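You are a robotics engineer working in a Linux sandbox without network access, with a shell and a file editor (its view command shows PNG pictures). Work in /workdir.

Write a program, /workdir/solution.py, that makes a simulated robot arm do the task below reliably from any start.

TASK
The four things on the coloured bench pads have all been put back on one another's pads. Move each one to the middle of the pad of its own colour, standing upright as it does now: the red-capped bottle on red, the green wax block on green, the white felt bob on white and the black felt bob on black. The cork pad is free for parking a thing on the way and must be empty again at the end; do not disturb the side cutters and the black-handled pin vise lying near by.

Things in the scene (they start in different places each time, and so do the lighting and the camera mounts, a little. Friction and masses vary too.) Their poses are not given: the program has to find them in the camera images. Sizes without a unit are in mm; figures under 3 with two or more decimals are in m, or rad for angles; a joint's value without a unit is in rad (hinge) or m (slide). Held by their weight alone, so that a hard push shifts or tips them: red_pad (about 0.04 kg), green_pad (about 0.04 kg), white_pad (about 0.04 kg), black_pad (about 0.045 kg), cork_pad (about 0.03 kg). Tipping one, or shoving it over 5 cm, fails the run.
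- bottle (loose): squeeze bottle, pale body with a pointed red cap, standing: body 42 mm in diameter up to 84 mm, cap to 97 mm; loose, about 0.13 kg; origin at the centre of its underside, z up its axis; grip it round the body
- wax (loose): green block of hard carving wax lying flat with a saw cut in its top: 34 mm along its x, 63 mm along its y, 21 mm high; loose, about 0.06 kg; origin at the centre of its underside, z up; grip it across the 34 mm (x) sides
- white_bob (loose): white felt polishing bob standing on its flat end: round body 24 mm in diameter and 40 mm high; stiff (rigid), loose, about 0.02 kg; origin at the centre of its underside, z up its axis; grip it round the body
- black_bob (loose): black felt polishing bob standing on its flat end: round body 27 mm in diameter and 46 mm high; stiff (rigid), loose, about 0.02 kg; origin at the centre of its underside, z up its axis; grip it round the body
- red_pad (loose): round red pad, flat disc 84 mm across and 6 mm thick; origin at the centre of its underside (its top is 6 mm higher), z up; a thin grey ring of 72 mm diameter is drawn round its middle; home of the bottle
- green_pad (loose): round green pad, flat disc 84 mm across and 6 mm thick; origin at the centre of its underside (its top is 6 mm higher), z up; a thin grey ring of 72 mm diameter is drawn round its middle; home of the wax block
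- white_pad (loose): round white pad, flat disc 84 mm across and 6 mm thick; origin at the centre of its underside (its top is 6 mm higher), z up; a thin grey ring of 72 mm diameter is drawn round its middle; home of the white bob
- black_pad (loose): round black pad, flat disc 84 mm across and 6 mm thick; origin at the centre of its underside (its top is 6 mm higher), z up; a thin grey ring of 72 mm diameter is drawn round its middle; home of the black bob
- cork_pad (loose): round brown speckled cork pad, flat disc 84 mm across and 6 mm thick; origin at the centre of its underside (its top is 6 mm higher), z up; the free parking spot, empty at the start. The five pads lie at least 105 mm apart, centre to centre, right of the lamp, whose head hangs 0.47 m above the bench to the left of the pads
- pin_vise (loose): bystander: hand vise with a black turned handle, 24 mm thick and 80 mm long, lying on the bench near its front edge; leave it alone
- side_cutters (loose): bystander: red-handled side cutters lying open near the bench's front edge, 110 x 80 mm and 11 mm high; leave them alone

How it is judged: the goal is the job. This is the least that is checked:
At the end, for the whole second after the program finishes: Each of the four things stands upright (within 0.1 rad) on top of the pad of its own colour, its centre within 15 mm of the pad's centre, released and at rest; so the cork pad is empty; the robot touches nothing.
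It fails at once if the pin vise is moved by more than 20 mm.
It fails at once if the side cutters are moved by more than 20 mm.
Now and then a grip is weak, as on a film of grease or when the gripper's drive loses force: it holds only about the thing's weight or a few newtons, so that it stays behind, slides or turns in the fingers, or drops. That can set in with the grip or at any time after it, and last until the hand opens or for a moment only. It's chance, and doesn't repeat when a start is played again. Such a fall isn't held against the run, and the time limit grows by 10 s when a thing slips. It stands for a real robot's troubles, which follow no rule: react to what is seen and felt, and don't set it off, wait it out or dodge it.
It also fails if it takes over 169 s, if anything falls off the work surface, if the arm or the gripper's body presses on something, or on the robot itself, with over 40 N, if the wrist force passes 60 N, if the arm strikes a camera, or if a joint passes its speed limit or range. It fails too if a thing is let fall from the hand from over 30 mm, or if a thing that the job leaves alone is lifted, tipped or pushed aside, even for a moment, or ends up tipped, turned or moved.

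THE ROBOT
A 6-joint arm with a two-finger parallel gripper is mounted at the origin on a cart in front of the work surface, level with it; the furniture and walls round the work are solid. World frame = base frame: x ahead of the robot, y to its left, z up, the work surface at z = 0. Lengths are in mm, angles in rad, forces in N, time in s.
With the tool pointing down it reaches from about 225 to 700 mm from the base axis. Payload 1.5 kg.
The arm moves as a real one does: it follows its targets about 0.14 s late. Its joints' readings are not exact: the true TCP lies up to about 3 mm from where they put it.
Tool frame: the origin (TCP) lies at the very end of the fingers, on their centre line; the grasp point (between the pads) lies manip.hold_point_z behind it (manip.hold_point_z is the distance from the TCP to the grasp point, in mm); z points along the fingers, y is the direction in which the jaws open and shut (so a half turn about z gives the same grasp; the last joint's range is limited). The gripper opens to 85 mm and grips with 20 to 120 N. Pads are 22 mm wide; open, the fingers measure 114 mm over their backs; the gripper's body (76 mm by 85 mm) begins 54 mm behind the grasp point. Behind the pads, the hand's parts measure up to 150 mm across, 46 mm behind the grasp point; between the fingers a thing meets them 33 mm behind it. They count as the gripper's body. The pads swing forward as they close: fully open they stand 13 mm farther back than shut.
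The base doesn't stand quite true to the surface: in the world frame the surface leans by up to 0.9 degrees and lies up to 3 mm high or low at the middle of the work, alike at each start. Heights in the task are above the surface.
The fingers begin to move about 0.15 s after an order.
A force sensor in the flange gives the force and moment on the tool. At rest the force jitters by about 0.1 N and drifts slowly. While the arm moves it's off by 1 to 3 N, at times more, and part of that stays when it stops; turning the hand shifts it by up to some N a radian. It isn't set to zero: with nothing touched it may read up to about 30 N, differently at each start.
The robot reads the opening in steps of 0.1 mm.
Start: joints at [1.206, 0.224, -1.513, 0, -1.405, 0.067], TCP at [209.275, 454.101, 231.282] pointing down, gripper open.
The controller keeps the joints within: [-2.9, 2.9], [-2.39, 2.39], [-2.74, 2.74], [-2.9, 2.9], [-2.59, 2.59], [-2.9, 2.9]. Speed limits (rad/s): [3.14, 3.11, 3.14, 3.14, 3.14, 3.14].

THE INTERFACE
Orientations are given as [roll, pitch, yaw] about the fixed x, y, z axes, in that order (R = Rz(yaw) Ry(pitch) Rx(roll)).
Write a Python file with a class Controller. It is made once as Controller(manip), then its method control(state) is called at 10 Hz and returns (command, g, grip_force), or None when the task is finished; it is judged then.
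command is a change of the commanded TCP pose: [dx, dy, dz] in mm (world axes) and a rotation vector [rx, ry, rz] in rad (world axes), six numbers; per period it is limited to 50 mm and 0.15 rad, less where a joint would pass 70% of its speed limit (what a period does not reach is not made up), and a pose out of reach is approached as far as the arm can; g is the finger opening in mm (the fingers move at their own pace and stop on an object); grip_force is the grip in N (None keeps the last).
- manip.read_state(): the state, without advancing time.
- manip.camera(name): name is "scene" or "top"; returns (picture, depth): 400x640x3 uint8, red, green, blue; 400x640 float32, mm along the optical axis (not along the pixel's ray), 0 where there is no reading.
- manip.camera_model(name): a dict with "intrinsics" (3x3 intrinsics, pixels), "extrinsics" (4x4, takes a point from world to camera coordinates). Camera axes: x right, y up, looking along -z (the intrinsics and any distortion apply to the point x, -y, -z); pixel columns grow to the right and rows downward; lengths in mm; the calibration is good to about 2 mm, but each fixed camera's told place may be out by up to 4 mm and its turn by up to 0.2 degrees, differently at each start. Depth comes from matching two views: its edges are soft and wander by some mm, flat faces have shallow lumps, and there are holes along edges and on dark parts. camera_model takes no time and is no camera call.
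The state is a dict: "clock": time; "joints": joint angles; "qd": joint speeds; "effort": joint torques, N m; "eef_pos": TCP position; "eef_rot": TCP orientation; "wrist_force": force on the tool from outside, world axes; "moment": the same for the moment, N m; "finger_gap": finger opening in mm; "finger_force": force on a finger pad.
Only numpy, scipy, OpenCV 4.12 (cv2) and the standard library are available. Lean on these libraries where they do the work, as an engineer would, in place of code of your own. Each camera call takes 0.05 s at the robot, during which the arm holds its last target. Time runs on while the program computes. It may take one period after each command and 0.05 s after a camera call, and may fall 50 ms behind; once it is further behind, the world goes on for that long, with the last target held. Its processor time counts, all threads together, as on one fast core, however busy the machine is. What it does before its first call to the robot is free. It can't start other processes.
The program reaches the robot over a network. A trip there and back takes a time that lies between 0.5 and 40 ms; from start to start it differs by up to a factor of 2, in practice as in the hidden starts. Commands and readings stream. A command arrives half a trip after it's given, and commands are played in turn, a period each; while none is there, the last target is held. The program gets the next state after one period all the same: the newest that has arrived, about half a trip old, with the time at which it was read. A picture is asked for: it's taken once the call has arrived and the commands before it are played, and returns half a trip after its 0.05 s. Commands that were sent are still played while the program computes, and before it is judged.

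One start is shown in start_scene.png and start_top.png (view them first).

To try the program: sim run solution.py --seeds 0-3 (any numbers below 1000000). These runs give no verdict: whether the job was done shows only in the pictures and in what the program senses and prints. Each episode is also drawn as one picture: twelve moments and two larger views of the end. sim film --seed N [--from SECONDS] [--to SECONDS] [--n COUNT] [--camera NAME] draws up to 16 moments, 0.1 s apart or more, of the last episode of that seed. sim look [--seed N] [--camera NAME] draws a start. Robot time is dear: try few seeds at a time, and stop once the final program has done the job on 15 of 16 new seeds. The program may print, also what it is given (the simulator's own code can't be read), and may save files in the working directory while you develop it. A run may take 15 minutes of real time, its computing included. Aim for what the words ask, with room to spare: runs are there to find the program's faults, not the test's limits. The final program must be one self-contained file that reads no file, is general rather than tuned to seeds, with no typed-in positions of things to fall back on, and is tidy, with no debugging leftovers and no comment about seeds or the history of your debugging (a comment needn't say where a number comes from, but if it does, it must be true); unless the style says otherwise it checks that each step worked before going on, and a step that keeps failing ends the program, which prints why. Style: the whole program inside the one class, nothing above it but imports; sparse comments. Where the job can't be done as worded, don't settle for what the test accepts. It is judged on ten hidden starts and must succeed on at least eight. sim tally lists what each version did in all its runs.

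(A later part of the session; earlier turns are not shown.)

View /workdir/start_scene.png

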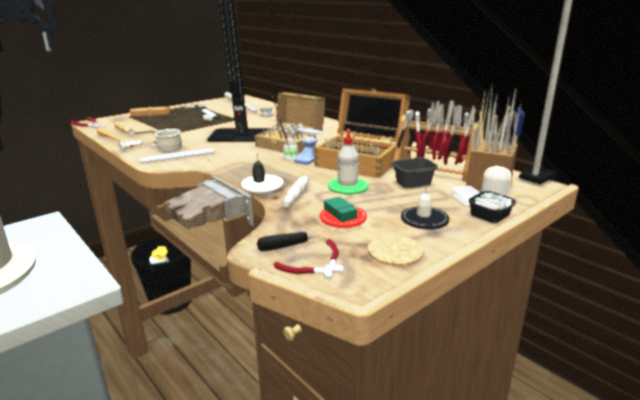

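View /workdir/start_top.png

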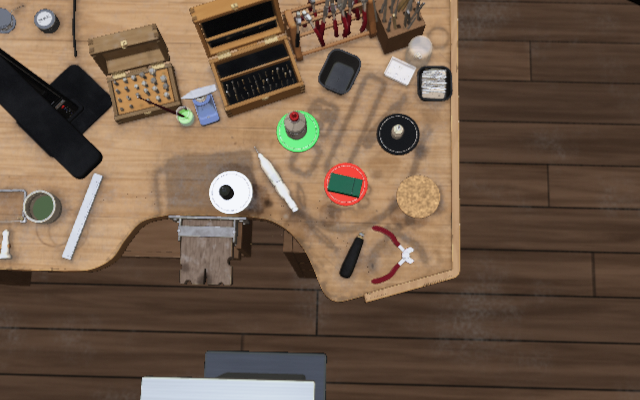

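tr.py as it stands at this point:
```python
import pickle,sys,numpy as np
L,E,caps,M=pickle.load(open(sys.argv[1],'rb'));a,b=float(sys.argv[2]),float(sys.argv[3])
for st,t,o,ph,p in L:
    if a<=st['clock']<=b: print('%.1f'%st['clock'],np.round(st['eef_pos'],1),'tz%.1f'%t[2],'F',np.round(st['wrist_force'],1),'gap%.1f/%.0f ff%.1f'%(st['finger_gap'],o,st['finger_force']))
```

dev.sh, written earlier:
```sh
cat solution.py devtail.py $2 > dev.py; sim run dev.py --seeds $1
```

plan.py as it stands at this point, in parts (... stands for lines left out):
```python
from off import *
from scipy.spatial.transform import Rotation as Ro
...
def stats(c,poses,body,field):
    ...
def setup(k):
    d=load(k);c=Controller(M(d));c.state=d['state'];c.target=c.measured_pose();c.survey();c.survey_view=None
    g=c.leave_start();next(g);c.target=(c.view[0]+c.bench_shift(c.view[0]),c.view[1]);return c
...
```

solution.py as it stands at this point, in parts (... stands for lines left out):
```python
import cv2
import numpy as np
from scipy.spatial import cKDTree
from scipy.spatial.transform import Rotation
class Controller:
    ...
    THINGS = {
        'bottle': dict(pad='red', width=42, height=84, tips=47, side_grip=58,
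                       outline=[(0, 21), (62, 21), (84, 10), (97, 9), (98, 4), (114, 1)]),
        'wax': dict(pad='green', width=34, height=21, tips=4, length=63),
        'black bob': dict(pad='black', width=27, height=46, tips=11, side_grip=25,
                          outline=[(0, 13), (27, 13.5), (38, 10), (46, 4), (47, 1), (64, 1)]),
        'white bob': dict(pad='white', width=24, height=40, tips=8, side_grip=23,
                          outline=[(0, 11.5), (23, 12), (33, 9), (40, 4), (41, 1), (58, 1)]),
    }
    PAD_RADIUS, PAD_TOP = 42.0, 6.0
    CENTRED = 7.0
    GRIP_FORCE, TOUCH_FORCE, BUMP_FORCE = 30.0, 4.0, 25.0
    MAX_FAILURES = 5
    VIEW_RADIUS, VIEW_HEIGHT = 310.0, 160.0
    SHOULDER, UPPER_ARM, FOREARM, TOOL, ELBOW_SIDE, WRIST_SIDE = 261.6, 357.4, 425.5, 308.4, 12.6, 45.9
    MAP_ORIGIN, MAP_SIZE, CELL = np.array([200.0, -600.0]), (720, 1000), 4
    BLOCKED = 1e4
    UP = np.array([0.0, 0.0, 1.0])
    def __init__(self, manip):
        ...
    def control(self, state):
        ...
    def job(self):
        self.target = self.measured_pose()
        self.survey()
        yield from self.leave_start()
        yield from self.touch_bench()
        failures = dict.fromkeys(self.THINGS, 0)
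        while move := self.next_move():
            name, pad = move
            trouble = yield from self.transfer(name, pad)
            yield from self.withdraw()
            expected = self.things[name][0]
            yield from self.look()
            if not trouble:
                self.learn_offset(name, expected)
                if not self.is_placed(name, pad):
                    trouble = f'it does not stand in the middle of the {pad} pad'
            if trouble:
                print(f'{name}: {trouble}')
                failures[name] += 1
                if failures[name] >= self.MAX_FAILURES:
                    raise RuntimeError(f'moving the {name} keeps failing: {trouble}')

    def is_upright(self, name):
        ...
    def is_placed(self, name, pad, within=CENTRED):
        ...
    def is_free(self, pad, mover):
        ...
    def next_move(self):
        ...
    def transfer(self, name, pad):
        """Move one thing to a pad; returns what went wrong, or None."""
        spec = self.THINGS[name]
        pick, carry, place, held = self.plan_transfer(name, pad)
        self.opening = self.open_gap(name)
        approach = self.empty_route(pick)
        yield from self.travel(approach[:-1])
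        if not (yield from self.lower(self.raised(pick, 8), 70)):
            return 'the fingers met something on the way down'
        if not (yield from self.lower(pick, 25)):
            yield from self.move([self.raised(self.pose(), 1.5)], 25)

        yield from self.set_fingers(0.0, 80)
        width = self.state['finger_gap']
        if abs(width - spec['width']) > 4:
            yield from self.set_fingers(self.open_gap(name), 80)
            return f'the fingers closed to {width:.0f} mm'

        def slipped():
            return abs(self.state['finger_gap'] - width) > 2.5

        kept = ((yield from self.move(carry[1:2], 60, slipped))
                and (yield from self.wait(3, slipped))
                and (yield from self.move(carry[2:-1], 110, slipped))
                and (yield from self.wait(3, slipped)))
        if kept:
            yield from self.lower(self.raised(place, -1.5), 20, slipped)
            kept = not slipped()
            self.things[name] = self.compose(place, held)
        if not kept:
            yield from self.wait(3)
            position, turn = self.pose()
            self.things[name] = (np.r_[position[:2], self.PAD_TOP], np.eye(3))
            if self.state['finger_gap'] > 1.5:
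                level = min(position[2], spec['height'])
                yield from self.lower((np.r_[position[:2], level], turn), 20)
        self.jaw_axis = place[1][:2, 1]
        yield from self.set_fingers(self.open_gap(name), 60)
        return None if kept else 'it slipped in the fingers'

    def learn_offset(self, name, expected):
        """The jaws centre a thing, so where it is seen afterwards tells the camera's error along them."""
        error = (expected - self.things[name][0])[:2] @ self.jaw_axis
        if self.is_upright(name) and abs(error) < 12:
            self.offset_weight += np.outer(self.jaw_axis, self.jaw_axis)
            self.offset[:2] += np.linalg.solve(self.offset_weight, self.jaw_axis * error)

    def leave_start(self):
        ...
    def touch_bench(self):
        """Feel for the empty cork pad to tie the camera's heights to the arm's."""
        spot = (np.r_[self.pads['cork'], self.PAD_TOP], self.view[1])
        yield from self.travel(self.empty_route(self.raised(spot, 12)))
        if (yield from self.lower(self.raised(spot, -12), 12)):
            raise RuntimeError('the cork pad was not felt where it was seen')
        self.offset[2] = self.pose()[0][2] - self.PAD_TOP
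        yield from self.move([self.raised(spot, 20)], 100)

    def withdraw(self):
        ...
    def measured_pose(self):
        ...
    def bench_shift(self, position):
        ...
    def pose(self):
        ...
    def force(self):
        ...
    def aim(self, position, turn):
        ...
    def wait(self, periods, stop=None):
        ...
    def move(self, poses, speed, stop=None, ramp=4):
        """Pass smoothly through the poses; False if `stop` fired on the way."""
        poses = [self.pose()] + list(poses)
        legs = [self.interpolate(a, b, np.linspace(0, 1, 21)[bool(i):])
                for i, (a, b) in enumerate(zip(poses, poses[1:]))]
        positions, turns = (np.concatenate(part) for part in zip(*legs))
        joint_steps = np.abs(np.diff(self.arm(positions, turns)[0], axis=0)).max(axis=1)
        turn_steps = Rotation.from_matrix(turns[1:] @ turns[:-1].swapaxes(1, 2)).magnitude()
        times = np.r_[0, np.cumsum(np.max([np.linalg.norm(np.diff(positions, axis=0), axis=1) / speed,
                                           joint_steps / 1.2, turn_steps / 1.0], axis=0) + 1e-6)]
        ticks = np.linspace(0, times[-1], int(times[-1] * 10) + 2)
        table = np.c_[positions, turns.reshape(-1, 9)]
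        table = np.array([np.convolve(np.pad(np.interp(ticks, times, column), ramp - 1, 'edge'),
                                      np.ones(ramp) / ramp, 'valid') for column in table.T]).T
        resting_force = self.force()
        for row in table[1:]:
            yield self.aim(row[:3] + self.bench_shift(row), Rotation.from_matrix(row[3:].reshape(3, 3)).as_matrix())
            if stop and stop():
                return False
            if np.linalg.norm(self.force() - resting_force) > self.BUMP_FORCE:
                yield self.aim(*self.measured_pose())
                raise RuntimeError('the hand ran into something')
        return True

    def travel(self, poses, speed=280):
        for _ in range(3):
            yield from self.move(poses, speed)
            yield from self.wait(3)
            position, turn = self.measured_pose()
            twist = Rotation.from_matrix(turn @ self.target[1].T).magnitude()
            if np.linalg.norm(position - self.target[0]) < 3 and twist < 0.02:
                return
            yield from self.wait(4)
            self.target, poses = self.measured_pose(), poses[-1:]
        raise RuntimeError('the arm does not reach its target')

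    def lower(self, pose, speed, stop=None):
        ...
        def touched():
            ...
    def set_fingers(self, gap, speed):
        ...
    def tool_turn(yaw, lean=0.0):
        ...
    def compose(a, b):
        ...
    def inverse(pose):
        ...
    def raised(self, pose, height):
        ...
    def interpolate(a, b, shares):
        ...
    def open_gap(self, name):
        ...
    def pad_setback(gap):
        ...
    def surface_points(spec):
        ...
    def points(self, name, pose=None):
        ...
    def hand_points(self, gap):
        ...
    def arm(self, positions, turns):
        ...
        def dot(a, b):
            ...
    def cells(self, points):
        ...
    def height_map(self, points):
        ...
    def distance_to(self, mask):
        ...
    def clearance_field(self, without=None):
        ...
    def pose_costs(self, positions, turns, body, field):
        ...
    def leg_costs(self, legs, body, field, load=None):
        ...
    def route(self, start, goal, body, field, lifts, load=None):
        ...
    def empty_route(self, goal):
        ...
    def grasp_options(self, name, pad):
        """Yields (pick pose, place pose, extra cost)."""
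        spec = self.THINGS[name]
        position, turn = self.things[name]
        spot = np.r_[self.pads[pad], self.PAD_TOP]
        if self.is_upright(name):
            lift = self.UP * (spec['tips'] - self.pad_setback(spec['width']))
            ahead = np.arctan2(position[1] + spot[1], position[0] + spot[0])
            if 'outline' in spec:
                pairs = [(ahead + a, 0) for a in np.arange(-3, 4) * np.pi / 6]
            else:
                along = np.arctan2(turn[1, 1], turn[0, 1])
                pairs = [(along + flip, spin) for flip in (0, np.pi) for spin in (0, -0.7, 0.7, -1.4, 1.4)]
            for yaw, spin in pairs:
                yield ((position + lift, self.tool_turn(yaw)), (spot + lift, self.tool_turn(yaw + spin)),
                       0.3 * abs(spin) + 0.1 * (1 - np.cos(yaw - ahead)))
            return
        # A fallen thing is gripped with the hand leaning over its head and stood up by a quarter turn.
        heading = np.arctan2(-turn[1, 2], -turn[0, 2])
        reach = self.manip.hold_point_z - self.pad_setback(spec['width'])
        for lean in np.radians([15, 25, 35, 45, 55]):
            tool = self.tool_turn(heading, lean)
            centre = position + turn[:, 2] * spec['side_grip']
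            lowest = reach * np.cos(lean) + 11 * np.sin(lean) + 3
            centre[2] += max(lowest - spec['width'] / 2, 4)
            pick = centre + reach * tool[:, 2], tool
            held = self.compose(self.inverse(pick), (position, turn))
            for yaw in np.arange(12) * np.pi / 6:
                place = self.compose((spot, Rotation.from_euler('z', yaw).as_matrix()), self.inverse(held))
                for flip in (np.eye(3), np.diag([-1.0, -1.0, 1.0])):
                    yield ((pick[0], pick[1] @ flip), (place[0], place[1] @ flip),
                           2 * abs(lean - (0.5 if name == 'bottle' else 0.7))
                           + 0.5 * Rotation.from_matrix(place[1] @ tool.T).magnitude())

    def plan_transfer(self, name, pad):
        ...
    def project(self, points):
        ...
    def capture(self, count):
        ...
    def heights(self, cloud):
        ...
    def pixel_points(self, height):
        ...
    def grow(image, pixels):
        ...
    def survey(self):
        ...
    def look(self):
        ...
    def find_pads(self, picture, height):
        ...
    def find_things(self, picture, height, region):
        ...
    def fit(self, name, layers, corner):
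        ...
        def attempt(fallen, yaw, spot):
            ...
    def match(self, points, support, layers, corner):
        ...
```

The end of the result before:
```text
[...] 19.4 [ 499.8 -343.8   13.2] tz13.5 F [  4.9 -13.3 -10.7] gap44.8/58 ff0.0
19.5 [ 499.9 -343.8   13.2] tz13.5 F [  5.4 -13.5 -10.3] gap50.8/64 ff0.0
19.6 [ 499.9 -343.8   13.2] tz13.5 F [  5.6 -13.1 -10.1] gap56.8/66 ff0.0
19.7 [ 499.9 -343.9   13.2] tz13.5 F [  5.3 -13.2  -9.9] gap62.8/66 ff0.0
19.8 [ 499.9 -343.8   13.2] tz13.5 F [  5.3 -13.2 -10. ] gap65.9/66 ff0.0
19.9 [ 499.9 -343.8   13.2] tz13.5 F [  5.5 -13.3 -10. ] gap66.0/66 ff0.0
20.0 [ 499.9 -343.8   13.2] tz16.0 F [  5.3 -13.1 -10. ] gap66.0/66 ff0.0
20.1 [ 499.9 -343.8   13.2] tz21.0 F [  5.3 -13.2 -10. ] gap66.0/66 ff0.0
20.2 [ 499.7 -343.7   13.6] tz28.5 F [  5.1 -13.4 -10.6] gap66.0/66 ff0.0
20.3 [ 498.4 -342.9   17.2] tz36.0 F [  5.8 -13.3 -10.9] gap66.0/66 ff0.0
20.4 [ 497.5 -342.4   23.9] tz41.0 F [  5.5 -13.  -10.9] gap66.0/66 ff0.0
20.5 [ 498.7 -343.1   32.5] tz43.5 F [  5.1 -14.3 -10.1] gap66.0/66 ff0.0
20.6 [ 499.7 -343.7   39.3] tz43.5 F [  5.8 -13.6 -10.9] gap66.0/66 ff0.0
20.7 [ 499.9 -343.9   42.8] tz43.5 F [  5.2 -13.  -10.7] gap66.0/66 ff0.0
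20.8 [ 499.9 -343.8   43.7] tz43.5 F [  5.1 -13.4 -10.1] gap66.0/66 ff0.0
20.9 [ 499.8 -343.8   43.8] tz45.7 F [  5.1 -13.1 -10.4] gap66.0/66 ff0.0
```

```bash
cd /workdir; python3 - <<'E'
s=open('solution.py').read()
s=s.replace("self.empty_route(self.raised(spot, 12))","self.empty_route(self.raised(spot, 18))").replace("self.raised(spot, -12), 12)","self.raised(spot, -14), 15)")
open('solution.py','w').write(s)
E
time sh dev.sh 2-7 | grep -v seen-exp
```

```text
seed 2: ran (8.74 s, 0.53 s of it while the program computed)
  peaks (forces smoothed over 0.04 s; joint_speed as a share of its limit): {'wrist_N': 26.38, 'joint_speed': 0.28}
  printed:
    Stopped: the hand ran into something
    7.4 END offset [0.  0.  0.6] errs {'bottle': [13.7, -188.8], 'wax': [-112.9, 88.3], 'black bob': [115.4, 242.7], 'white bob': [-18.9, -130.2]}
    logs/1799220658173_1377.pkl
seed 3: ran (98.11 s, 4.73 s of it while the program computed)
  peaks (forces smoothed over 0.04 s; joint_speed as a share of its limit): {'wrist_N': 18.62, 'joint_speed': 0.32}
  printed:
    18.1 wax [ 524. -225.]  -> cork [ 607. -114.] ok touch+2.8/17N
    33.5 bottle [488.  11.]  -> red [ 526. -221.] ok touch+1.6/10N
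    47.6 wax [ 607. -117.]  -> green [493.  12.] ok touch+2.2/19N
    63.5 black bob [ 483. -343.]  -> cork [ 606. -114.] ok touch+3.0/13N
    78.0 white bob [ 629. -298.]  -> white [ 487. -346.] ok touch+1.6/9N
    93.1 black bob [ 607. -115.]  -> black [ 630. -302.] ok touch+1.6/7N
    Done: all four things stand on their own pads.
    96.3 END offset [0.9 2.4 5.5] errs {'bottle': [0.8, -0.8], 'wax': [-0.3, -0.9], 'black bob': [0.6, 1.1], 'white bob': [-2.2, -0.1]}
    logs/1799220899530_1379.pkl
seed 4: ran (100.17 s, 5.02 s of it while the program computed)
  peaks (forces smoothed over 0.04 s; joint_speed as a share of its limit): {'wrist_N': 14.13, 'joint_speed': 0.34}
  printed:
    19.8 wax [ 619. -105.]  -> cork [ 497. -332.] ok touch+1.8/14N
    35.0 bottle [ 622. -290.]  -> red [ 616. -109.] ok touch+2.2/12N
    49.2 wax [ 494. -329.]  -> green [ 627. -292.] ok touch+2.6/12N
    63.9 black bob [ 530. -205.]  -> cork [ 498. -332.] ok touch+2.0/11N
    78.9 white bob [513.  22.]  -> white [ 525. -206.] ok touch+1.7/11N
    95.6 black bob [ 497. -331.]  -> black [508.  24.] ok touch+2.4/15N
    Done: all four things stand on their own pads.
    98.3 END offset [ 2.  -2.7  8.1] errs {'bottle': [-0.7, -1.2], 'wax': [0.2, 0.2], 'black bob': [1.3, 0.8], 'white bob': [-1.3, 1.8]}
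    logs/1799220940370_1380.pkl
seed 5: ran (119.52 s, 4.91 s of it while the program computed)
  peaks (forces smoothed over 0.04 s; joint_speed as a share of its limit): {'wrist_N': 16.58, 'joint_speed': 0.33}
  printed:
    20.2 wax [503.  25.]  -> cork [ 511. -201.] ok touch+0.4/13N
    30.7 white bob [ 609. -118.]  -> white [507.  27.] it slipped in the fingers
    white bob: it slipped in the fingers
    45.2 white bob [ 608. -118.]  -> white [507.  27.] ok touch+1.0/15N
    55.7 wax [ 510. -202.]  -> green [ 607. -112.] it slipped in the fingers
    wax: it slipped in the fingers
    70.9 wax [ 508. -201.]  -> green [ 607. -112.] ok touch+1.9/15N
    86.1 black bob [ 488. -351.]  -> cork [ 511. -200.] ok touch+1.4/12N
    101.0 bottle [ 623. -287.]  -> red [ 488. -345.] ok touch+1.3/11N
    114.9 black bob [ 513. -201.]  -> black [ 629. -290.] ok touch+1.9/10N
    Done: all four things stand on their own pads.
    117.9 END offset [0.4 0.8 2.9] errs {'bottle': [-0.9, 1.0], 'wax': [1.4, -0.1], 'black bob': [-2.6, -0.9], 'white bob': [1.4, -1.2]}
    logs/1799221052137_1383.pkl
seed 6: ran (100.95 s, 4.67 s of it while the program computed)
  peaks (forces smoothed over 0.04 s; joint_speed as a share of its limit): {'wrist_N': 24.2, 'joint_speed': 0.32}
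  printed:
    20.3 wax [ 483. -353.]  -> cork [500.  18.] ok touch+2.6/24N
    36.2 bottle [ 619. -105.]  -> red [ 482. -351.] ok touch+1.8/10N
    50.5 wax [499.  18.]  -> green [ 626. -107.] ok touch+2.2/14N
    67.0 black bob [ 619. -291.]  -> cork [501.  18.] ok touch+2.4/15N
    81.0 white bob [ 518. -215.]  -> white [ 622. -291.] ok touch+2.2/9N
    96.5 black bob [501.  18.]  -> black [ 524. -217.] ok touch+1.7/11N
    Done: all four things stand on their own pads.
    99.1 END offset [-0.2  0.7  4.5] errs {'bottle': [0.5, 0.8], 'wax': [0.2, -0.7], 'black bob': [-0.8, -1.7], 'white bob': [-0.3, -1.0]}
    logs/1799220962888_1411.pkl
seed 7: ran (96.72 s, 3.77 s of it while the program computed)
  peaks (forces smoothed over 0.04 s; joint_speed as a share of its limit): {'wrist_N': 19.03, 'joint_speed': 0.33}
  printed:
    18.5 wax [499.  25.]  -> cork [ 608. -102.] ok touch+1.8/12N
    33.6 bottle [ 525. -215.]  -> red [501.  27.] ok touch+3.0/20N
    46.9 wax [ 608. -102.]  -> green [ 525. -211.] ok touch+1.8/15N
    61.8 black bob [ 624. -304.]  -> cork [ 608. -102.] ok touch+2.4/11N
    75.6 white bob [ 497. -332.]  -> white [ 624. -301.] ok touch+6.2/11N
    91.7 black bob [ 609. -104.]  -> black [ 498. -339.] ok touch+1.5/9N
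    Done: all four things stand on their own pads.
    94.7 END offset [ 1.2  0.8 -0.2] errs {'bottle': [0.2, -2.5], 'wax': [-0.5, 0.9], 'black bob': [-2.4, 3.2], 'white bob': [0.5, -0.8]}
    logs/1799221209871_1434.pkl
seed 2 drawn, picture: /workdir/pics/film_21_2.png
seed 3 drawn, picture: /workdir/pics/film_21_3.png
seed 4 drawn, picture: /workdir/pics/film_21_4.png
seed 5 drawn, picture: /workdir/pics/film_21_5.png
seed 6 drawn, picture: /workdir/pics/film_21_6.png
seed 7 drawn, picture: /workdir/pics/film_21_7.png
6 run

real	10m4.392s
user	0m0.058s
sys	0m0.017s
```

```bash
cd /workdir; python3 tr.py logs/1799220658173_1377.pkl 4.2 8; echo; python3 tr.py logs/1799221052137_1383.pkl 26.5 31;echo;  python3 tr.py logs/1799221052137_1383.pkl 52 56; echo; python3 tr.py logs/1799221209871_1434.pkl 68.5 75
```

```text
4.2 [362.8 -60.7 125. ] tz93.8 F [-3.4 -4.1 -8.7] gap0.0/0 ff0.0
4.3 [384.2 -48.5 112.2] tz80.1 F [-2.9 -3.4 -8.4] gap0.0/0 ff0.0
4.4 [405.4 -36.4  99.1] tz66.2 F [-3.3 -3.7 -8.6] gap0.0/0 ff0.0
4.5 [426.6 -24.5  85.6] tz51.0 F [-4.8 -3.6 -8.3] gap0.0/0 ff0.0
4.6 [447.4 -12.7  71.6] tz39.3 F [-3.  -4.1 -7.3] gap0.0/0 ff0.0
4.7 [466.6  -1.7  57. ] tz31.0 F [-2.2 -3.9 -7.8] gap0.0/0 ff0.0
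4.8 [481.4   7.   43.8] tz26.3 F [-2.5 -1.6 -9.1] gap0.0/0 ff0.0
4.9 [491.4  12.9  33.9] tz26.3 F [-2.8 -3.7 -9.2] gap0.0/0 ff0.0
5.0 [496.4  16.   28. ] tz26.3 F [-4.1 -3.4 -9.5] gap0.0/0 ff0.0
5.1 [497.9  17.3  26.5] tz26.3 F [-3.6 -3.9 -8.6] gap0.0/0 ff0.0
5.2 [498.6  17.8  26.8] tz25.6 F [-3.6 -3.6 -8.7] gap0.0/0 ff0.0
5.3 [499.  18.  27.] tz24.1 F [-3.8 -3.7 -8.5] gap0.0/0 ff0.0
5.4 [499.3  18.2  26.8] tz22.7 F [-4.  -3.3 -8.2] gap0.0/0 ff0.0
5.5 [499.5  18.4  25.6] tz21.2 F [-4.3 -3.6 -8.3] gap0.0/0 ff0.0
5.6 [499.7  18.4  24.1] tz19.8 F [-3.5 -3.1 -8.4] gap0.0/0 ff0.0
5.7 [500.   18.5  22.8] tz18.3 F [-3.1 -3.8 -8.2] gap0.0/0 ff0.0
5.8 [500.4  18.6  21.5] tz16.9 F [-3.5 -3.6 -7.9] gap0.0/0 ff0.0
5.9 [500.8  18.4  20.3] tz15.4 F [-3.8 -3.5 -8.3] gap0.0/0 ff0.0
6.0 [501.2  18.4  19.1] tz13.9 F [-3.5 -3.  -8.3] gap0.0/0 ff0.0
6.1 [501.4  18.4  17.8] tz12.5 F [-3.4 -3.4 -8.4] gap0.0/0 ff0.0
6.2 [500.4  18.3  15.7] tz11.0 F [-3.3 -3.8 -8.5] gap0.0/0 ff0.0
6.3 [499.8  18.3  13.9] tz9.6 F [-3.  -3.4 -8.7] gap0.0/0 ff0.0
6.4 [499.6  18.2  12.3] tz8.1 F [-3.1 -3.3 -8.3] gap0.0/0 ff0.0
6.5 [499.4  18.2  10.7] tz6.7 F [-2.9 -3.8 -8.5] gap0.0/0 ff0.0
6.6 [499.3  18.2   9.2] tz5.2 F [-3.8 -3.5 -8.7] gap0.0/0 ff0.0
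6.7 [499.4  18.2   8.9] tz8.9 F [-7.3 -3.  12.3] gap0.0/0 ff10.4
6.8 [499.4  18.2   8.8] tz8.9 F [-8.3 -2.7 17.3] gap0.0/0 ff12.9
6.9 [499.4  18.2   8.8] tz8.9 F [-8.3 -2.7 17.4] gap0.0/0 ff12.9
7.0 [499.4  18.2   8.8] tz10.5 F [-8.2 -3.1 17.2] gap0.0/0 ff12.9
7.1 [499.4  18.2   8.8] tz13.9 F [-8.1 -2.8 17.4] gap0.0/0 ff12.9
7.2 [499.4  18.2   8.8] tz18.9 F [-7.4 -3.3 10.9] gap-0.0/0 ff9.7
7.3 [499.   18.2   9.6] tz9.6 F [-3.7 -3.2 -9. ] gap0.0/0 ff0.0
7.4 [497.8  18.1  12.1] tz9.6 F [-3.4 -3.8 -8.1] gap0.0/0 ff0.0

26.5 [ 610.  -118.    25.4] tz24.1 F [ 5.9 -8.3 -1.6] gap56.0/56 ff0.0
26.6 [ 609.6 -118.    23.9] tz23.1 F [ 6.  -8.2 -1.1] gap56.0/56 ff0.0
26.7 [ 609.7 -118.    23.7] tz21.1 F [ 5.8 -8.5 -1. ] gap56.0/56 ff0.0
26.8 [ 609.7 -118.    23.2] tz19.1 F [ 5.3 -8.5 -1. ] gap56.0/56 ff0.0
26.9 [ 609.5 -118.    21.3] tz17.1 F [ 6.  -8.1 -1. ] gap56.0/56 ff0.0
27.0 [ 609.3 -118.    19. ] tz16.1 F [ 6.2 -8.2 -1.5] gap56.0/56 ff0.0
27.1 [ 609.2 -117.9   17. ] tz16.1 F [ 6.6 -8.7 -1.1] gap56.0/56 ff0.0
27.2 [ 609.2 -117.9   15.7] tz16.1 F [ 6.  -8.2 -1.1] gap56.0/56 ff0.0
27.3 [ 609.2 -117.9   15.4] tz16.1 F [ 5.9 -8.6 -1.2] gap56.0/48 ff0.0
27.4 [ 609.3 -118.    15.4] tz16.1 F [ 5.9 -8.8 -1. ] gap56.0/40 ff0.0
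27.5 [ 609.3 -118.    15.4] tz16.1 F [ 5.7 -8.7 -1.3] gap50.1/32 ff0.0
27.6 [ 609.3 -118.    15.4] tz16.1 F [ 5.8 -8.7 -1.5] gap42.1/24 ff0.0
27.7 [ 609.3 -118.    15.4] tz16.1 F [ 5.7 -8.7 -1.4] gap34.1/16 ff0.0
27.8 [ 609.3 -118.    15.4] tz16.1 F [ 5.7 -8.8 -1.4] gap26.1/8 ff0.0
27.9 [ 609.3 -118.    15.5] tz16.1 F [ 5.4 -9.   2.9] gap22.8/0 ff29.2
28.0 [ 609.3 -118.    15.5] tz16.1 F [ 5.3 -9.   3.1] gap22.7/0 ff29.1
28.1 [ 609.3 -118.    15.4] tz17.4 F [ 6.1 -8.9 -1.1] gap22.7/0 ff29.5
28.2 [ 609.2 -117.9   15.3] tz20.1 F [ 5.7 -8.7 -1.4] gap24.2/0 ff1.0
28.3 [ 609.2 -117.9   15.3] tz24.2 F [ 6.  -8.9 -1.8] gap24.3/0 ff0.6
28.4 [ 609.1 -117.9   15.3] tz29.6 F [ 6.6 -9.  -1.6] gap24.3/0 ff0.6
28.5 [ 607.3 -117.7   17.4] tz35.1 F [ 5.6 -8.7 -1.9] gap24.3/0 ff0.6
28.6 [ 606.3 -117.5   22.8] tz40.5 F [ 5.2 -8.9 -1.9] gap24.3/0 ff0.5
28.7 [ 607.1 -117.6   29.9] tz45.9 F [ 5.3 -9.5 -2.4] gap24.3/0 ff0.5
28.8 [ 608.3 -117.8   36.9] tz50.0 F [ 4.9 -8.8 -1.2] gap24.2/0 ff0.6
28.9 [ 608.8 -117.9   42.9] tz52.7 F [ 5.7 -8.7 -1.9] gap24.1/0 ff0.6
29.0 [ 609.1 -117.9   47.6] tz54.1 F [ 6.1 -8.4 -1.9] gap23.8/0 ff0.6
29.1 [ 609.2 -117.9   50.9] tz54.1 F [ 5.7 -8.8 -2.1] gap15.4/0 ff0.0
29.2 [ 609.3 -117.9   52.7] tz54.1 F [ 6.3 -8.6 -1.4] gap0.6/0 ff0.0
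29.3 [ 609.2 -117.9   53.2] tz54.1 F [ 5.8 -8.5 -1.4] gap0.0/0 ff0.0
29.4 [ 609.1 -117.9   53.2] tz54.1 F [ 5.9 -8.5 -1.5] gap0.0/6 ff0.0
29.5 [ 609.2 -117.9   53.2] tz54.1 F [ 6.  -8.3 -1.5] gap0.0/12 ff0.0
29.6 [ 609.2 -117.9   53.2] tz54.1 F [ 5.6 -8.7 -1.5] gap5.2/18 ff0.0
29.7 [ 609.2 -117.9   53.3] tz54.1 F [ 5.7 -8.6 -1.4] gap11.2/24 ff0.0
29.8 [ 609.2 -117.9   53.3] tz54.1 F [ 5.4 -8.5 -1.4] gap17.2/30 ff0.0
29.9 [ 609.2 -117.9   53.3] tz54.1 F [ 5.6 -8.6 -1.3] gap23.3/36 ff0.0
30.0 [ 609.2 -117.9   53.3] tz54.1 F [ 5.8 -8.7 -1.4] gap29.3/42 ff0.0
30.1 [ 609.2 -117.9   53.3] tz54.1 F [ 5.6 -8.5 -1.3] gap35.2/48 ff0.0
30.2 [ 609.2 -117.9   53.3] tz54.1 F [ 5.9 -8.7 -1.4] gap41.2/54 ff0.0
30.3 [ 609.2 -117.9   53.3] tz54.1 F [ 5.8 -8.6 -1.3] gap47.2/56 ff0.0
30.4 [ 609.2 -117.9   53.3] tz54.1 F [ 5.7 -8.6 -1.4] gap53.2/56 ff0.0
30.5 [ 609.2 -117.9   53.3] tz54.1 F [ 5.8 -8.5 -1.4] gap55.9/56 ff0.0
30.6 [ 609.2 -117.9   53.3] tz54.1 F [ 5.9 -8.7 -1.5] gap56.0/56 ff0.0
30.7 [ 609.2 -117.9   53.3] tz56.6 F [ 5.9 -8.7 -1.5] gap56.0/56 ff0.0
30.8 [ 609.3 -117.9   53.6] tz59.1 F [ 6.4 -8.6 -1. ] gap56.0/56 ff0.0
30.9 [ 609.1 -117.9   55.4] tz61.6 F [ 6.1 -8.8 -1.8] gap56.0/56 ff0.0

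52.0 [ 510.2 -201.3   13.2] tz12.3 F [ 1.2 -7.  -1.3] gap66.0/66 ff0.0
52.1 [ 510.1 -201.3   11.9] tz12.3 F [ 0.7 -7.2 -1.1] gap66.0/66 ff0.0
52.2 [ 510.2 -201.3   11.6] tz12.3 F [ 1.  -7.5 -1. ] gap66.0/58 ff0.0
52.3 [ 510.2 -201.3   11.6] tz12.3 F [ 1.2 -7.4 -1.2] gap66.0/50 ff0.0
52.4 [ 510.2 -201.3   11.6] tz12.3 F [ 1.2 -7.6 -1. ] gap60.2/42 ff0.0
52.5 [ 510.2 -201.3   11.6] tz12.3 F [ 1.2 -7.7 -1.3] gap52.1/34 ff0.0
52.6 [ 510.2 -201.3   11.6] tz12.3 F [ 0.9 -7.6 -1.5] gap44.1/26 ff0.0
52.7 [ 510.2 -201.3   11.6] tz12.3 F [ 1.2 -7.5 -1.2] gap36.1/18 ff0.0
52.8 [ 510.3 -201.4   11.7] tz12.3 F [ 0.8 -7.2  5. ] gap33.7/10 ff30.9
52.9 [ 510.3 -201.4   11.7] tz12.3 F [ 1.  -7.2  5.3] gap33.7/2 ff30.9
53.0 [ 510.2 -201.3   11.5] tz12.3 F [ 0.9 -7.5 -0.8] gap34.0/0 ff12.7
53.1 [ 510.2 -201.3   11.6] tz12.3 F [ 1.1 -7.8 -1.3] gap34.2/0 ff3.7
53.2 [ 510.2 -201.3   11.6] tz13.6 F [ 0.9 -7.6 -1.5] gap34.2/0 ff3.5
53.3 [ 510.2 -201.3   11.6] tz16.3 F [ 1.1 -7.4 -1.4] gap34.2/0 ff3.5
53.4 [ 510.2 -201.3   11.6] tz20.3 F [ 1.  -7.6 -1.5] gap34.2/0 ff3.5
53.5 [ 510.1 -201.3   11.6] tz25.6 F [ 1.3 -7.8 -1.8] gap34.2/0 ff3.5
53.6 [ 508.5 -200.8   14.3] tz30.9 F [ 1.1 -6.8 -1.1] gap34.2/0 ff3.2
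53.7 [ 507.6 -200.5   19.7] tz36.3 F [ 1.4 -7.6 -2. ] gap34.2/0 ff2.6
53.8 [ 507.6 -200.5   25.9] tz40.3 F [ 0.9 -7.3 -1.6] gap34.2/0 ff2.9
53.9 [ 509.  -200.9   32.5] tz40.3 F [ 1.1 -8.  -1.6] gap28.0/0 ff0.0
54.0 [ 509.9 -201.2   37.4] tz40.3 F [ 1.3 -7.4 -1. ] gap11.9/0 ff0.0
54.1 [ 510.1 -201.3   39.2] tz40.3 F [ 0.9 -7.4 -1.4] gap0.1/0 ff0.0
54.2 [ 510.  -201.2   39.3] tz40.3 F [ 1.2 -7.  -1.7] gap0.0/6 ff0.0
54.3 [ 510.  -201.3   39.4] tz40.3 F [ 1.4 -7.2 -1.4] gap0.0/12 ff0.0
54.4 [ 510.1 -201.3   39.4] tz40.3 F [ 1.2 -7.2 -1.3] gap5.2/18 ff0.0
54.5 [ 510.1 -201.3   39.5] tz40.3 F [ 1.2 -7.1 -1.2] gap11.2/24 ff0.0
54.6 [ 510.2 -201.3   39.5] tz40.3 F [ 1.1 -7.3 -1.2] gap17.2/30 ff0.0
54.7 [ 510.2 -201.3   39.5] tz40.3 F [ 0.8 -7.2 -1.1] gap23.3/36 ff0.0
54.8 [ 510.2 -201.3   39.5] tz40.3 F [ 1.1 -7.2 -1.2] gap29.3/42 ff0.0
54.9 [ 510.2 -201.3   39.5] tz40.3 F [ 1.1 -7.1 -1.3] gap35.2/48 ff0.0
55.0 [ 510.2 -201.3   39.5] tz40.3 F [ 1.1 -7.1 -1. ] gap41.2/54 ff0.0
55.1 [ 510.2 -201.3   39.5] tz40.3 F [ 1.3 -6.9 -1.5] gap47.2/60 ff0.0
55.2 [ 510.2 -201.3   39.5] tz40.3 F [ 1.2 -7.3 -1.2] gap53.2/66 ff0.0
55.3 [ 510.2 -201.3   39.5] tz40.3 F [ 1.4 -7.1 -1.2] gap59.3/66 ff0.0
55.4 [ 510.2 -201.3   39.5] tz40.3 F [ 1.3 -7.2 -1.3] gap65.2/66 ff0.0
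55.5 [ 510.2 -201.3   39.5] tz40.3 F [ 1.1 -7.1 -1.2] gap66.0/66 ff0.0
55.6 [ 510.2 -201.3   39.5] tz40.3 F [ 1.  -7.2 -1.6] gap66.0/66 ff0.0
55.7 [ 510.2 -201.3   39.5] tz42.8 F [ 1.2 -7.2 -1.2] gap66.0/66 ff0.0
55.8 [ 510.1 -201.3   39.5] tz45.3 F [ 1.4 -7.6 -1.4] gap66.0/66 ff0.0
55.9 [ 509.8 -201.2   41. ] tz47.8 F [ 1.1 -6.6 -1.2] gap66.0/66 ff0.0

68.6 [ 498.2 -331.3   18.5] tz17.9 F [ -0.2 -10.9   1. ] gap56.0/48 ff0.0
68.7 [ 498.3 -331.3   18.5] tz17.9 F [ -0.3 -11.    1.1] gap56.0/40 ff0.0
68.8 [ 498.3 -331.4   18.5] tz17.9 F [ -0.  -10.9   1. ] gap50.1/32 ff0.0
68.9 [ 498.3 -331.4   18.5] tz17.9 F [ -0.  -11.    0.9] gap42.1/24 ff0.0
69.0 [ 498.3 -331.4   18.5] tz17.9 F [ -0.  -10.8   1. ] gap34.1/16 ff0.0
69.1 [ 498.3 -331.4   18.5] tz17.9 F [ -0.2 -10.9   0.9] gap26.1/8 ff0.0
69.2 [ 498.3 -331.4   18.6] tz17.9 F [ -1.1 -11.4   5.7] gap22.7/0 ff29.1
69.3 [ 498.3 -331.4   18.6] tz17.9 F [ -1.  -11.5   6.1] gap22.6/0 ff29.1
69.4 [ 498.3 -331.4   18.6] tz19.3 F [ -1.2 -11.5   6.1] gap22.6/0 ff29.1
69.5 [ 498.3 -331.4   18.6] tz22.0 F [ -1.1 -11.4   6.1] gap22.6/0 ff29.1
69.6 [ 498.3 -331.4   18.6] tz26.1 F [ -1.  -11.6   6. ] gap22.6/0 ff29.1
69.7 [ 498.3 -331.4   18.6] tz31.5 F [  1.  -13.    2.9] gap22.6/0 ff29.2
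69.8 [ 496.6 -330.4   20.8] tz36.9 F [  0.3 -10.3  -0. ] gap22.6/0 ff29.3
69.9 [ 495.6 -329.8   26. ] tz42.3 F [ -0.4 -10.3  -0.7] gap22.6/0 ff29.3
70.0 [ 496.1 -330.1   32.9] tz47.8 F [-0.3 -9.9 -0.6] gap22.6/0 ff29.4
70.1 [ 497.3 -330.8   39.9] tz51.8 F [  0.7 -10.6   0.3] gap22.6/0 ff29.4
70.2 [ 497.8 -331.1   45.9] tz54.5 F [ -0.3 -11.    0.5] gap22.6/0 ff29.4
70.3 [ 498.1 -331.2   50.7] tz55.9 F [  0.2 -11.5  -0.8] gap22.6/0 ff29.4
70.4 [ 498.2 -331.3   53.9] tz55.9 F [  0.2 -10.8   0.3] gap22.6/0 ff29.4
70.5 [ 498.2 -331.3   55.7] tz55.9 F [ -0.1 -10.4  -0.3] gap22.6/0 ff29.4
70.6 [ 498.2 -331.3   56.2] tz55.9 F [  0.1 -10.6  -0.2] gap22.6/0 ff29.4
70.7 [ 498.2 -331.3   56.3] tz55.9 F [  0.3 -10.6  -0.2] gap22.6/0 ff29.4
70.8 [ 498.3 -331.4   56.6] tz55.9 F [  0.  -10.6  -0.2] gap22.6/0 ff29.4
70.9 [ 500.6 -331.8   58.7] tz55.8 F [ -1.1 -10.9   0.5] gap22.6/0 ff29.4
71.0 [ 506.1 -331.1   60.8] tz55.7 F [ -0.9 -10.7   1.2] gap22.6/0 ff29.4
71.1 [ 513.1 -328.8   59.6] tz55.7 F [ -0.3 -10.6   1.3] gap22.6/0 ff29.4
71.2 [ 522.4 -325.9   57.9] tz55.6 F [  0.  -11.3   1.4] gap22.6/0 ff29.4
71.3 [ 532.8 -323.1   57.1] tz55.5 F [ 0.  -9.9  0.8] gap22.6/0 ff29.4
71.4 [ 543.4 -320.4   57. ] tz55.5 F [ -0.  -10.7  -0.1] gap22.6/0 ff29.4
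71.5 [ 554.  -317.7   56.9] tz55.4 F [  0.  -10.1   0.4] gap22.6/0 ff29.4
71.6 [ 564.6 -315.1   56.9] tz55.3 F [ -0.8 -10.5   1.1] gap22.6/0 ff29.4
71.7 [ 575.2 -312.4   56.8] tz55.3 F [  0.8 -11.   -0.4] gap22.6/0 ff29.4
71.8 [ 585.8 -309.8   56.8] tz55.2 F [ -0.2 -10.4   1.6] gap22.6/0 ff29.4
71.9 [ 596.4 -307.2   56.7] tz55.2 F [ -1.  -11.    0.1] gap22.6/0 ff29.4
72.0 [ 606.7 -304.6   56.6] tz55.1 F [ -0.4 -12.    0.4] gap22.6/0 ff29.4
72.1 [ 615.4 -302.4   56.3] tz55.1 F [  0.2 -10.2  -0. ] gap22.6/0 ff29.4
72.2 [ 621.3 -300.8   56. ] tz55.1 F [  0.1 -11.3  -0.1] gap22.6/0 ff29.4
72.3 [ 624.5 -299.9   55.6] tz55.1 F [ -0.4 -11.6   0. ] gap22.6/0 ff29.4
72.4 [ 625.3 -299.7   55.5] tz55.1 F [ -0.3 -10.8   0.1] gap22.6/0 ff29.4
72.5 [ 625.3 -299.7   55.7] tz54.1 F [ -0.5 -10.8   0.2] gap22.6/0 ff29.4
72.6 [ 625.4 -299.8   55.8] tz52.2 F [ -0.6 -10.9   0.1] gap22.6/0 ff29.4
72.7 [ 625.3 -299.7   55.4] tz50.2 F [ -0.4 -11.4   0.1] gap22.6/0 ff29.4
72.8 [ 624.9 -299.6   54. ] tz48.2 F [ -0.1 -10.7   0.3] gap22.6/0 ff29.4
72.9 [ 625.2 -299.7   52.5] tz46.2 F [ -0.2 -10.7   0.2] gap22.6/0 ff29.4
73.0 [ 626.4 -300.2   51.2] tz44.3 F [  0.4 -10.5   0. ] gap22.6/0 ff29.4
73.1 [ 627.  -300.4   49.5] tz42.3 F [ -0.2 -10.5   0.2] gap22.9/0 ff16.1
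73.2 [ 626.3 -300.1   46.6] tz40.3 F [ -0.2 -10.1   0.5] gap24.2/0 ff2.0
73.3 [ 625.9 -300.    44. ] tz38.3 F [  0.1 -10.5   0.2] gap22.5/0 ff29.3
73.4 [ 625.7 -299.9   41.8] tz36.3 F [ -0.5 -11.    0.3] gap22.5/0 ff29.3
73.5 [ 625.6 -299.9   39.7] tz34.4 F [ -0.9 -10.7   0.2] gap22.4/0 ff29.3
73.6 [ 625.6 -299.8   37.6] tz32.4 F [ -0.  -11.    1.1] gap22.4/0 ff29.3
73.7 [ 625.5 -299.8   35.6] tz30.4 F [ -0.7 -10.9   0.1] gap22.4/0 ff29.3
73.8 [ 625.5 -299.8   33.6] tz28.4 F [ -0.1 -10.2   0.5] gap22.4/0 ff29.3
73.9 [ 625.5 -299.8   31.6] tz26.5 F [ -0.5 -10.4   0.8] gap22.4/0 ff29.4
74.0 [ 625.5 -299.8   29.6] tz24.5 F [ -0.6 -11.4   0.9] gap22.4/0 ff29.4
74.1 [ 625.5 -299.8   27.6] tz22.5 F [  0.7 -10.3   0.5] gap22.4/0 ff29.4
74.2 [ 625.5 -299.8   25.6] tz20.5 F [  0.5 -10.5   0.7] gap22.4/0 ff29.4
74.3 [ 625.5 -299.8   23.7] tz18.6 F [  0.3 -11.1   0.2] gap22.4/0 ff29.4
74.4 [ 625.5 -299.8   21.8] tz21.8 F [-1.5 -9.9  7.8] gap22.4/0 ff29.7
74.5 [ 625.6 -299.9   21.7] tz21.8 F [-1.8 -9.3 11.3] gap22.4/0 ff29.8
74.6 [ 625.6 -299.9   21.7] tz21.8 F [-1.8 -9.4 11.1] gap22.4/0 ff29.8
74.7 [ 625.6 -299.9   21.7] tz21.8 F [-1.7 -9.7 10.9] gap22.4/28 ff29.8
74.8 [ 625.6 -299.9   21.7] tz21.8 F [-1.8 -9.5 10.8] gap22.4/34 ff29.8
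74.9 [ 625.5 -299.8   21.4] tz21.8 F [ -0.1 -11.1   0.5] gap27.7/40 ff0.0
75.0 [ 625.5 -299.8   21.4] tz21.8 F [  0.2 -10.7   0.3] gap33.7/46 ff0.0
```

```bash
cd /workdir; python3 - <<'E'
s=open('solution.py').read()
a=s.index("        def slipped():");b=s.index("    def learn_offset")
s=s[:a]+'''        def lost():
            return abs(self.state['finger_gap'] - width) > 4

        kept = yield from self.carry(carry[1:-1], lost)
        if kept:
            yield from self.lower(self.raised(place, -1.5), 18, lost)
            kept = not lost()
        if not kept and self.state['finger_gap'] > 2:
            position, turn = self.pose()
            load = np.r_[self.hand_points(width), self.points(name, held)]
            yield from self.lower(self.raised(self.pose(), -position[2] - (load @ turn[2]).min()), 25)
        self.things[name] = self.compose(self.pose(), held)
        self.things[name][0][2] -= self.points(name)[:, 2].min() - self.PAD_TOP
        self.jaw_axis = place[1][:2, 1]
        yield from self.set_fingers(self.open_gap(name), 60)
        return None if kept else 'it slipped in the fingers'

    def carry(self, poses, lost):
        """Lift and carry. Brakes if the grip gives; False if the thing is then not firmly held."""
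        def insecure():
            return lost() or self.state['finger_force'] < self.GRIP_FORCE / 2

        for leg, speed in ((poses[:1], 60), (poses[1:], 110)):
            while True:
                arrived = yield from self.move(leg, speed, insecure)
                yield from self.wait(3)
                if insecure():
                    return False
                if arrived:
                    break
                to_go = [np.linalg.norm(pose[0] - leg[-1][0]) for pose in [self.pose()] + leg]
                leg = [pose for pose, distance in zip(leg, to_go[1:]) if distance <= to_go[0]]
        return True

'''+s[b:]
s=s.replace("""        resting_force = self.force()
""","""        force_limit = max(self.BUMP_FORCE, np.linalg.norm(self.force() - self.free_force) + 10)
""").replace("if np.linalg.norm(self.force() - resting_force) > self.BUMP_FORCE:","if np.linalg.norm(self.force() - self.free_force) > force_limit:")
s=s.replace("30.0, 4.0, 25.0","30.0, 4.0, 32.0")
s=s.replace("""            yield from self.wait(3)
            position, turn = self.measured_pose()
""","""            yield from self.wait(3)
            self.free_force = self.force()
            position, turn = self.measured_pose()
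""")
s=s.replace("""        self.target = self.measured_pose()
        self.survey()""","""        self.target, self.free_force = self.measured_pose(), self.force()
        self.survey()""")
s=s.replace("self.raised(spot, -14), 15)","self.raised(spot, -14), 10)")
s=s.replace("np.radians([15, 25, 35, 45, 55])","np.radians([0, 15, 25, 35, 45, 55])")
open('solution.py','w').write(s)
E
sed -i 's/c.target=c.measured_pose();/c.target=c.measured_pose();c.free_force=c.force();/' plan.py
cat > mc.py <<'E'
from plan import *
import sys
rng=np.random.default_rng(int(sys.argv[1]));bad=0;N=0
for k in range(int(sys.argv[1])*3,int(sys.argv[1])*3+3):
    c=setup(k);th=dict(c.things)
    for i in range(14):
        c.things=dict(th);n=['bottle','white bob','black bob'][i%3];sp=c.THINGS[n]
        while 1:
            a,b=th[n][0][:2],list(c.pads.values())[rng.integers(5)];xy=a+(b-a)*rng.random()+rng.normal(0,15,2);yaw=rng.uniform(0,6.28)
            R=Ro.from_euler('yz',[np.pi/2,yaw]).as_matrix();sup=6*(min(np.linalg.norm(xy-p) for p in c.pads.values())<42)
            pose=(np.r_[xy,sup+sp['width']/2]-R[:,2]*sp['height']/2,R);P=c.points(n,pose)
            f=c.clearance_field(n)
            if f[3][c.cells(P)].min()>0 and c.edge_risk[c.cells(xy)]<5: break
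        c.things[n]=pose;N+=1;c.target=(c.view[0]+c.bench_shift(c.view[0]),c.view[1])
        try:
            t=time.process_time();pick,carry,place,held=c.plan_transfer(n,'cork');c.opening=c.open_gap(n);ap=c.empty_route(pick);t=time.process_time()-t
            s1=stats(c,ap,c.hand_points(c.opening),c.clearance_field(n));s2=stats(c,carry,np.r_[c.hand_points(sp['width']),c.points(n,held)[::50]],c.clearance_field(n))
            c.things[n]=c.compose(place,held);c.target=(place[0]+c.bench_shift(place[0]),place[1]);s3=stats(c,c.empty_route(c.view)[1:],c.hand_points(c.opening),c.clearance_field())
            r='lean%2.0f %.1fs %s | %s | %s'%(np.degrees(np.arccos(-pick[1][2,2])),t,s1,s2,s3)
        except RuntimeError as e: r='FAIL '+str(e);bad+=1
        print(k,'%-9s'%n,xy.round(),'%3.0f'%np.degrees(yaw),c.pads['cork'],r)
print(bad,N)
E
for i in 0 1 2 3; do OMP_NUM_THREADS=1 python3 mc.py $i > mc$i.txt 2>&1 & done; wait; cat mc0.txt; grep -h -e FAIL -e Err mc[123].txt; tail -qn1 mc?.txt
```

```text
ik err [6.43559747e-05 3.00253518e-04 4.78952783e-04 1.68923681e-05
 1.78699264e-04 8.31741718e-05]
0 bottle    [ 606. -163.] 293 [ 500. -344.] lean25 1.0s cl16 lamp140 z[160, 160, 114, 59, 9] | cl23 lamp186 z[9, 54, 78, 101, 56] | cl13 lamp 79 z[66, 118, 160, 160]
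0 white bob [ 496. -313.] 195 [ 500. -344.] lean45 1.0s cl24 lamp141 z[160, 160, 98, 46, 16] | cl24 lamp218 z[16, 61, 61, 61, 16] | cl23 lamp106 z[86, 118, 160, 160]
0 black bob [ 639. -290.] 241 [ 500. -344.] lean35 0.8s cl24 lamp140 z[160, 160, 117, 65, 15] | cl21 lamp161 z[15, 60, 62, 65, 20] | cl20 lamp108 z[70, 120, 160, 160]
0 bottle    [ 576. -164.] 359 [ 500. -344.] lean25 0.8s cl18 lamp103 z[160, 160, 134, 39, 9] | cl 6 lamp164 z[9, 54, 78, 101, 56] | cl20 lamp141 z[106, 138, 160, 160]
0 white bob [ 511. -314.] 140 [ 500. -344.] lean15 0.8s cl24 lamp141 z[160, 160, 95, 41, 11] | cl24 lamp255 z[11, 56, 63, 69, 24] | cl17 lamp141 z[74, 142, 160, 160]
0 black bob [ 630. -312.] 112 [ 500. -344.] lean45 0.8s cl20 lamp128 z[160, 160, 98, 46, 16] | cl24 lamp170 z[16, 61, 62, 63, 18] | cl17 lamp141 z[68, 119, 160, 160]
0 bottle    [612. -50.] 141 [ 500. -344.] lean25 1.1s cl10 lamp 42 z[160, 160, 114, 59, 9] | cl 6 lamp 68 z[9, 54, 78, 101, 56] | cl24 lamp141 z[151, 158, 160, 160]
0 white bob [ 555. -173.] 300 [ 500. -344.] lean35 0.8s cl24 lamp141 z[160, 160, 97, 45, 15] | cl24 lamp199 z[15, 60, 61, 63, 18] | cl14 lamp 95 z[28, 119, 160, 160]
0 black bob [ 512. -337.]  21 [ 500. -344.] lean45 0.7s cl24 lamp129 z[160, 160, 118, 46, 16] | cl24 lamp238 z[16, 61, 62, 63, 18] | cl17 lamp141 z[68, 139, 160, 160]
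0 bottle    [638. -89.]  83 [ 500. -344.] lean25 0.9s cl 0 lamp 23 z[160, 160, 117, 85, 15] | cl 7 lamp 36 z[15, 60, 81, 101, 56] | cl24 lamp141 z[151, 158, 160, 160]
0 white bob [ 519. -217.]  33 [ 500. -344.] lean35 0.8s cl24 lamp107 z[160, 160, 97, 45, 15] | cl24 lamp134 z[15, 60, 61, 63, 18] | cl24 lamp141 z[88, 119, 160, 160]
0 black bob [ 632. -225.] 339 [ 500. -344.] lean15 0.8s cl23 lamp121 z[160, 160, 112, 35, 5] | cl19 lamp216 z[5, 50, 61, 71, 26] | cl21 lamp141 z[96, 123, 160, 160]
0 bottle    [ 571. -160.] 335 [ 500. -344.] lean25 0.8s cl16 lamp113 z[160, 160, 114, 59, 9] | cl 4 lamp193 z[9, 54, 78, 101, 56] | cl20 lamp141 z[106, 138, 160, 160]
0 white bob [ 557. -199.] 348 [ 500. -344.] lean35 0.7s cl24 lamp118 z[160, 160, 97, 45, 15] | cl24 lamp206 z[15, 60, 61, 63, 18] | cl20 lamp141 z[68, 119, 160, 160]
1 bottle    [ 584. -107.]  54 [ 607. -113.] lean15 0.9s cl 4 lamp 63 z[160, 160, 117, 64, 14] | cl14 lamp 72 z[14, 59, 82, 104, 59] | cl20 lamp145 z[129, 139, 160, 160]
1 white bob [ 618. -294.] 273 [ 607. -113.] lean25 0.9s cl24 lamp143 z[160, 160, 96, 43, 13] | cl16 lamp320 z[13, 58, 62, 66, 21] | cl24 lamp145 z[91, 120, 160, 160]
1 black bob [ 569. -333.] 303 [ 607. -113.] lean15 0.9s cl13 lamp144 z[160, 160, 112, 55, 5] | cl 9 lamp307 z[5, 50, 61, 71, 26] | cl20 lamp145 z[96, 123, 160, 160]
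1 bottle    [623. -91.] 214 [ 607. -113.] lean35 1.2s cl16 lamp141 z[160, 160, 98, 47, 17] | cl16 lamp 40 z[17, 62, 80, 99, 54] | cl18 lamp 25 z[124, 157, 160, 160]
1 white bob [ 635. -295.] 327 [ 607. -113.] FAIL no clear way to move the white bob to the cork pad
1 black bob [ 580. -182.]   4 [ 607. -113.] lean35 0.8s cl 8 lamp112 z[160, 160, 114, 59, 9] | cl 9 lamp159 z[9, 54, 59, 65, 20] | cl16 lamp145 z[50, 100, 160, 160]
1 bottle    [ 600. -128.]  21 [ 607. -113.] lean25 0.7s cl24 lamp 85 z[160, 160, 117, 45, 15] | cl24 lamp108 z[15, 60, 81, 101, 56] | cl17 lamp145 z[86, 138, 160, 160]
1 white bob [ 612. -335.] 351 [ 607. -113.] FAIL no clear way to move the white bob to the cork pad
1 black bob [ 524. -303.] 317 [ 607. -113.] lean35 0.8s cl14 lamp143 z[160, 160, 94, 39, 9] | cl22 lamp254 z[9, 54, 59, 65, 20] | cl16 lamp145 z[50, 100, 160, 160]
1 bottle    [483.  33.] 212 [ 607. -113.] lean35 1.0s cl24 lamp137 z[160, 160, 98, 47, 17] | cl22 lamp 20 z[17, 62, 80, 99, 54] | cl18 lamp 25 z[124, 157, 160, 160]
1 white bob [ 634. -273.] 208 [ 607. -113.] lean45 0.9s cl23 lamp145 z[160, 160, 98, 46, 16] | cl15 lamp 92 z[16, 61, 61, 61, 16] | cl22 lamp 48 z[66, 118, 160, 160]
1 black bob [ 486. -363.] 261 [ 607. -113.] lean45 1.4s cl24 lamp145 z[160, 160, 118, 46, 16] | cl15 lamp 95 z[16, 61, 62, 63, 18] | cl20 lamp 47 z[68, 119, 160, 160]
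1 bottle    [502.  18.] 170 [ 607. -113.] lean15 1.2s cl24 lamp 80 z[160, 160, 97, 44, 14] | cl19 lamp 41 z[14, 59, 82, 104, 59] | cl18 lamp140 z[129, 179, 160, 160]
1 white bob [ 529. -335.]  26 [ 607. -113.] lean35 0.9s cl17 lamp127 z[160, 160, 114, 39, 9] | cl12 lamp222 z[9, 54, 58, 63, 18] | cl21 lamp145 z[68, 119, 160, 160]
2 bottle    [ 671. -272.] 179 [499.  18.] lean25 0.8s cl24 lamp134 z[160, 160, 94, 39, 9] | cl16 lamp202 z[9, 54, 78, 101, 56] | cl20 lamp109 z[126, 178, 160, 160]
2 white bob [ 574. -159.] 166 [499.  18.] lean15 1.0s cl11 lamp109 z[160, 160, 112, 55, 5] | cl20 lamp 31 z[5, 50, 60, 69, 24] | cl23 lamp 25 z[74, 102, 160, 160]
2 black bob [ 613. -116.] 208 [499.  18.] lean45 1.0s cl24 lamp136 z[160, 160, 98, 46, 16] | cl24 lamp 47 z[16, 61, 62, 63, 18] | cl20 lamp 44 z[68, 119, 160, 160]
2 bottle    [ 657. -314.]  66 [499.  18.] lean25 0.8s cl14 lamp111 z[160, 160, 117, 65, 15] | cl20 lamp172 z[15, 60, 81, 101, 56] | cl22 lamp141 z[106, 138, 160, 160]
2 white bob [ 602. -159.] 293 [499.  18.] lean35 1.3s cl22 lamp141 z[160, 160, 94, 39, 9] | cl21 lamp 77 z[9, 54, 58, 63, 18] | cl24 lamp 40 z[88, 119, 160, 160]
2 black bob [ 567. -176.] 300 [499.  18.] lean45 1.1s cl 0 lamp141 z[160, 160, 135, 105, 10] | cl 9 lamp 28 z[10, 55, 59, 63, 18] | cl23 lamp 41 z[88, 119, 160, 160]
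2 bottle    [ 578. -273.] 281 [499.  18.] lean25 1.3s cl20 lamp141 z[160, 160, 114, 59, 9] | cl 6 lamp 74 z[9, 54, 78, 101, 56] | cl14 lamp 28 z[126, 138, 160, 160]
2 white bob [ 491. -345.]  41 [499.  18.] lean35 0.9s cl24 lamp130 z[160, 160, 97, 45, 15] | cl20 lamp193 z[15, 60, 61, 63, 18] | cl14 lamp141 z[28, 99, 160, 160]
2 black bob [ 624. -167.] 307 [499.  18.] lean25 1.0s cl24 lamp139 z[160, 160, 93, 37, 7] | cl24 lamp 30 z[7, 52, 60, 68, 23] | cl24 lamp 38 z[93, 121, 160, 160]
2 bottle    [ 592. -315.]  34 [499.  18.] lean25 0.9s cl24 lamp123 z[160, 160, 114, 59, 9] | cl13 lamp186 z[9, 54, 78, 101, 56] | cl14 lamp141 z[66, 118, 160, 160]
2 white bob [ 496. -343.] 152 [499.  18.] lean25 0.9s cl24 lamp141 z[160, 160, 96, 43, 13] | cl16 lamp 38 z[13, 58, 62, 66, 21] | cl20 lamp 22 z[71, 100, 160, 160]
2 black bob [ 605. -205.] 246 [499.  18.] lean15 1.3s cl 7 lamp133 z[160, 160, 92, 35, 5] | cl 7 lamp 23 z[5, 50, 61, 71, 26] | cl22 lamp 24 z[76, 103, 160, 160]
2 bottle    [ 629. -291.] 256 [499.  18.] lean25 1.1s cl24 lamp141 z[160, 160, 117, 65, 15] | cl19 lamp 37 z[15, 60, 81, 101, 56] | cl18 lamp 31 z[106, 118, 160, 160]
2 white bob [ 518. -125.] 293 [499.  18.] lean35 1.0s cl12 lamp141 z[160, 160, 94, 39, 9] | cl 6 lamp 68 z[9, 54, 58, 63, 18] | cl24 lamp 40 z[88, 119, 160, 160]
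2 42
7 black bob [ 629. -326.] 348 [ 609. -102.] FAIL no clear way to move the black bob to the cork pad
8 white bob [ 469. -284.] 128 [ 623. -112.] FAIL no clear way to move the white bob to the cork pad
8 white bob [ 509. -149.] 321 [ 623. -112.] FAIL no clear way to move the white bob to the cork pad
9 black bob [ 542. -230.] 170 [ 489. -340.] FAIL no clear way to move the black bob to the cork pad
10 white bob [ 589. -327.] 140 [ 613. -116.] FAIL no clear way to move the white bob to the cork pad
11 black bob [ 579. -322.] 128 [487.  20.] FAIL no clear way to move the black bob to the cork pad
11 black bob [ 613. -328.] 149 [487.  20.] FAIL no clear way to move the black bob to the cork pad
11 white bob [ 663. -305.] 332 [487.  20.] FAIL no clear way to move the white bob to the cork pad
2 42
0 42
3 42
5 42
```

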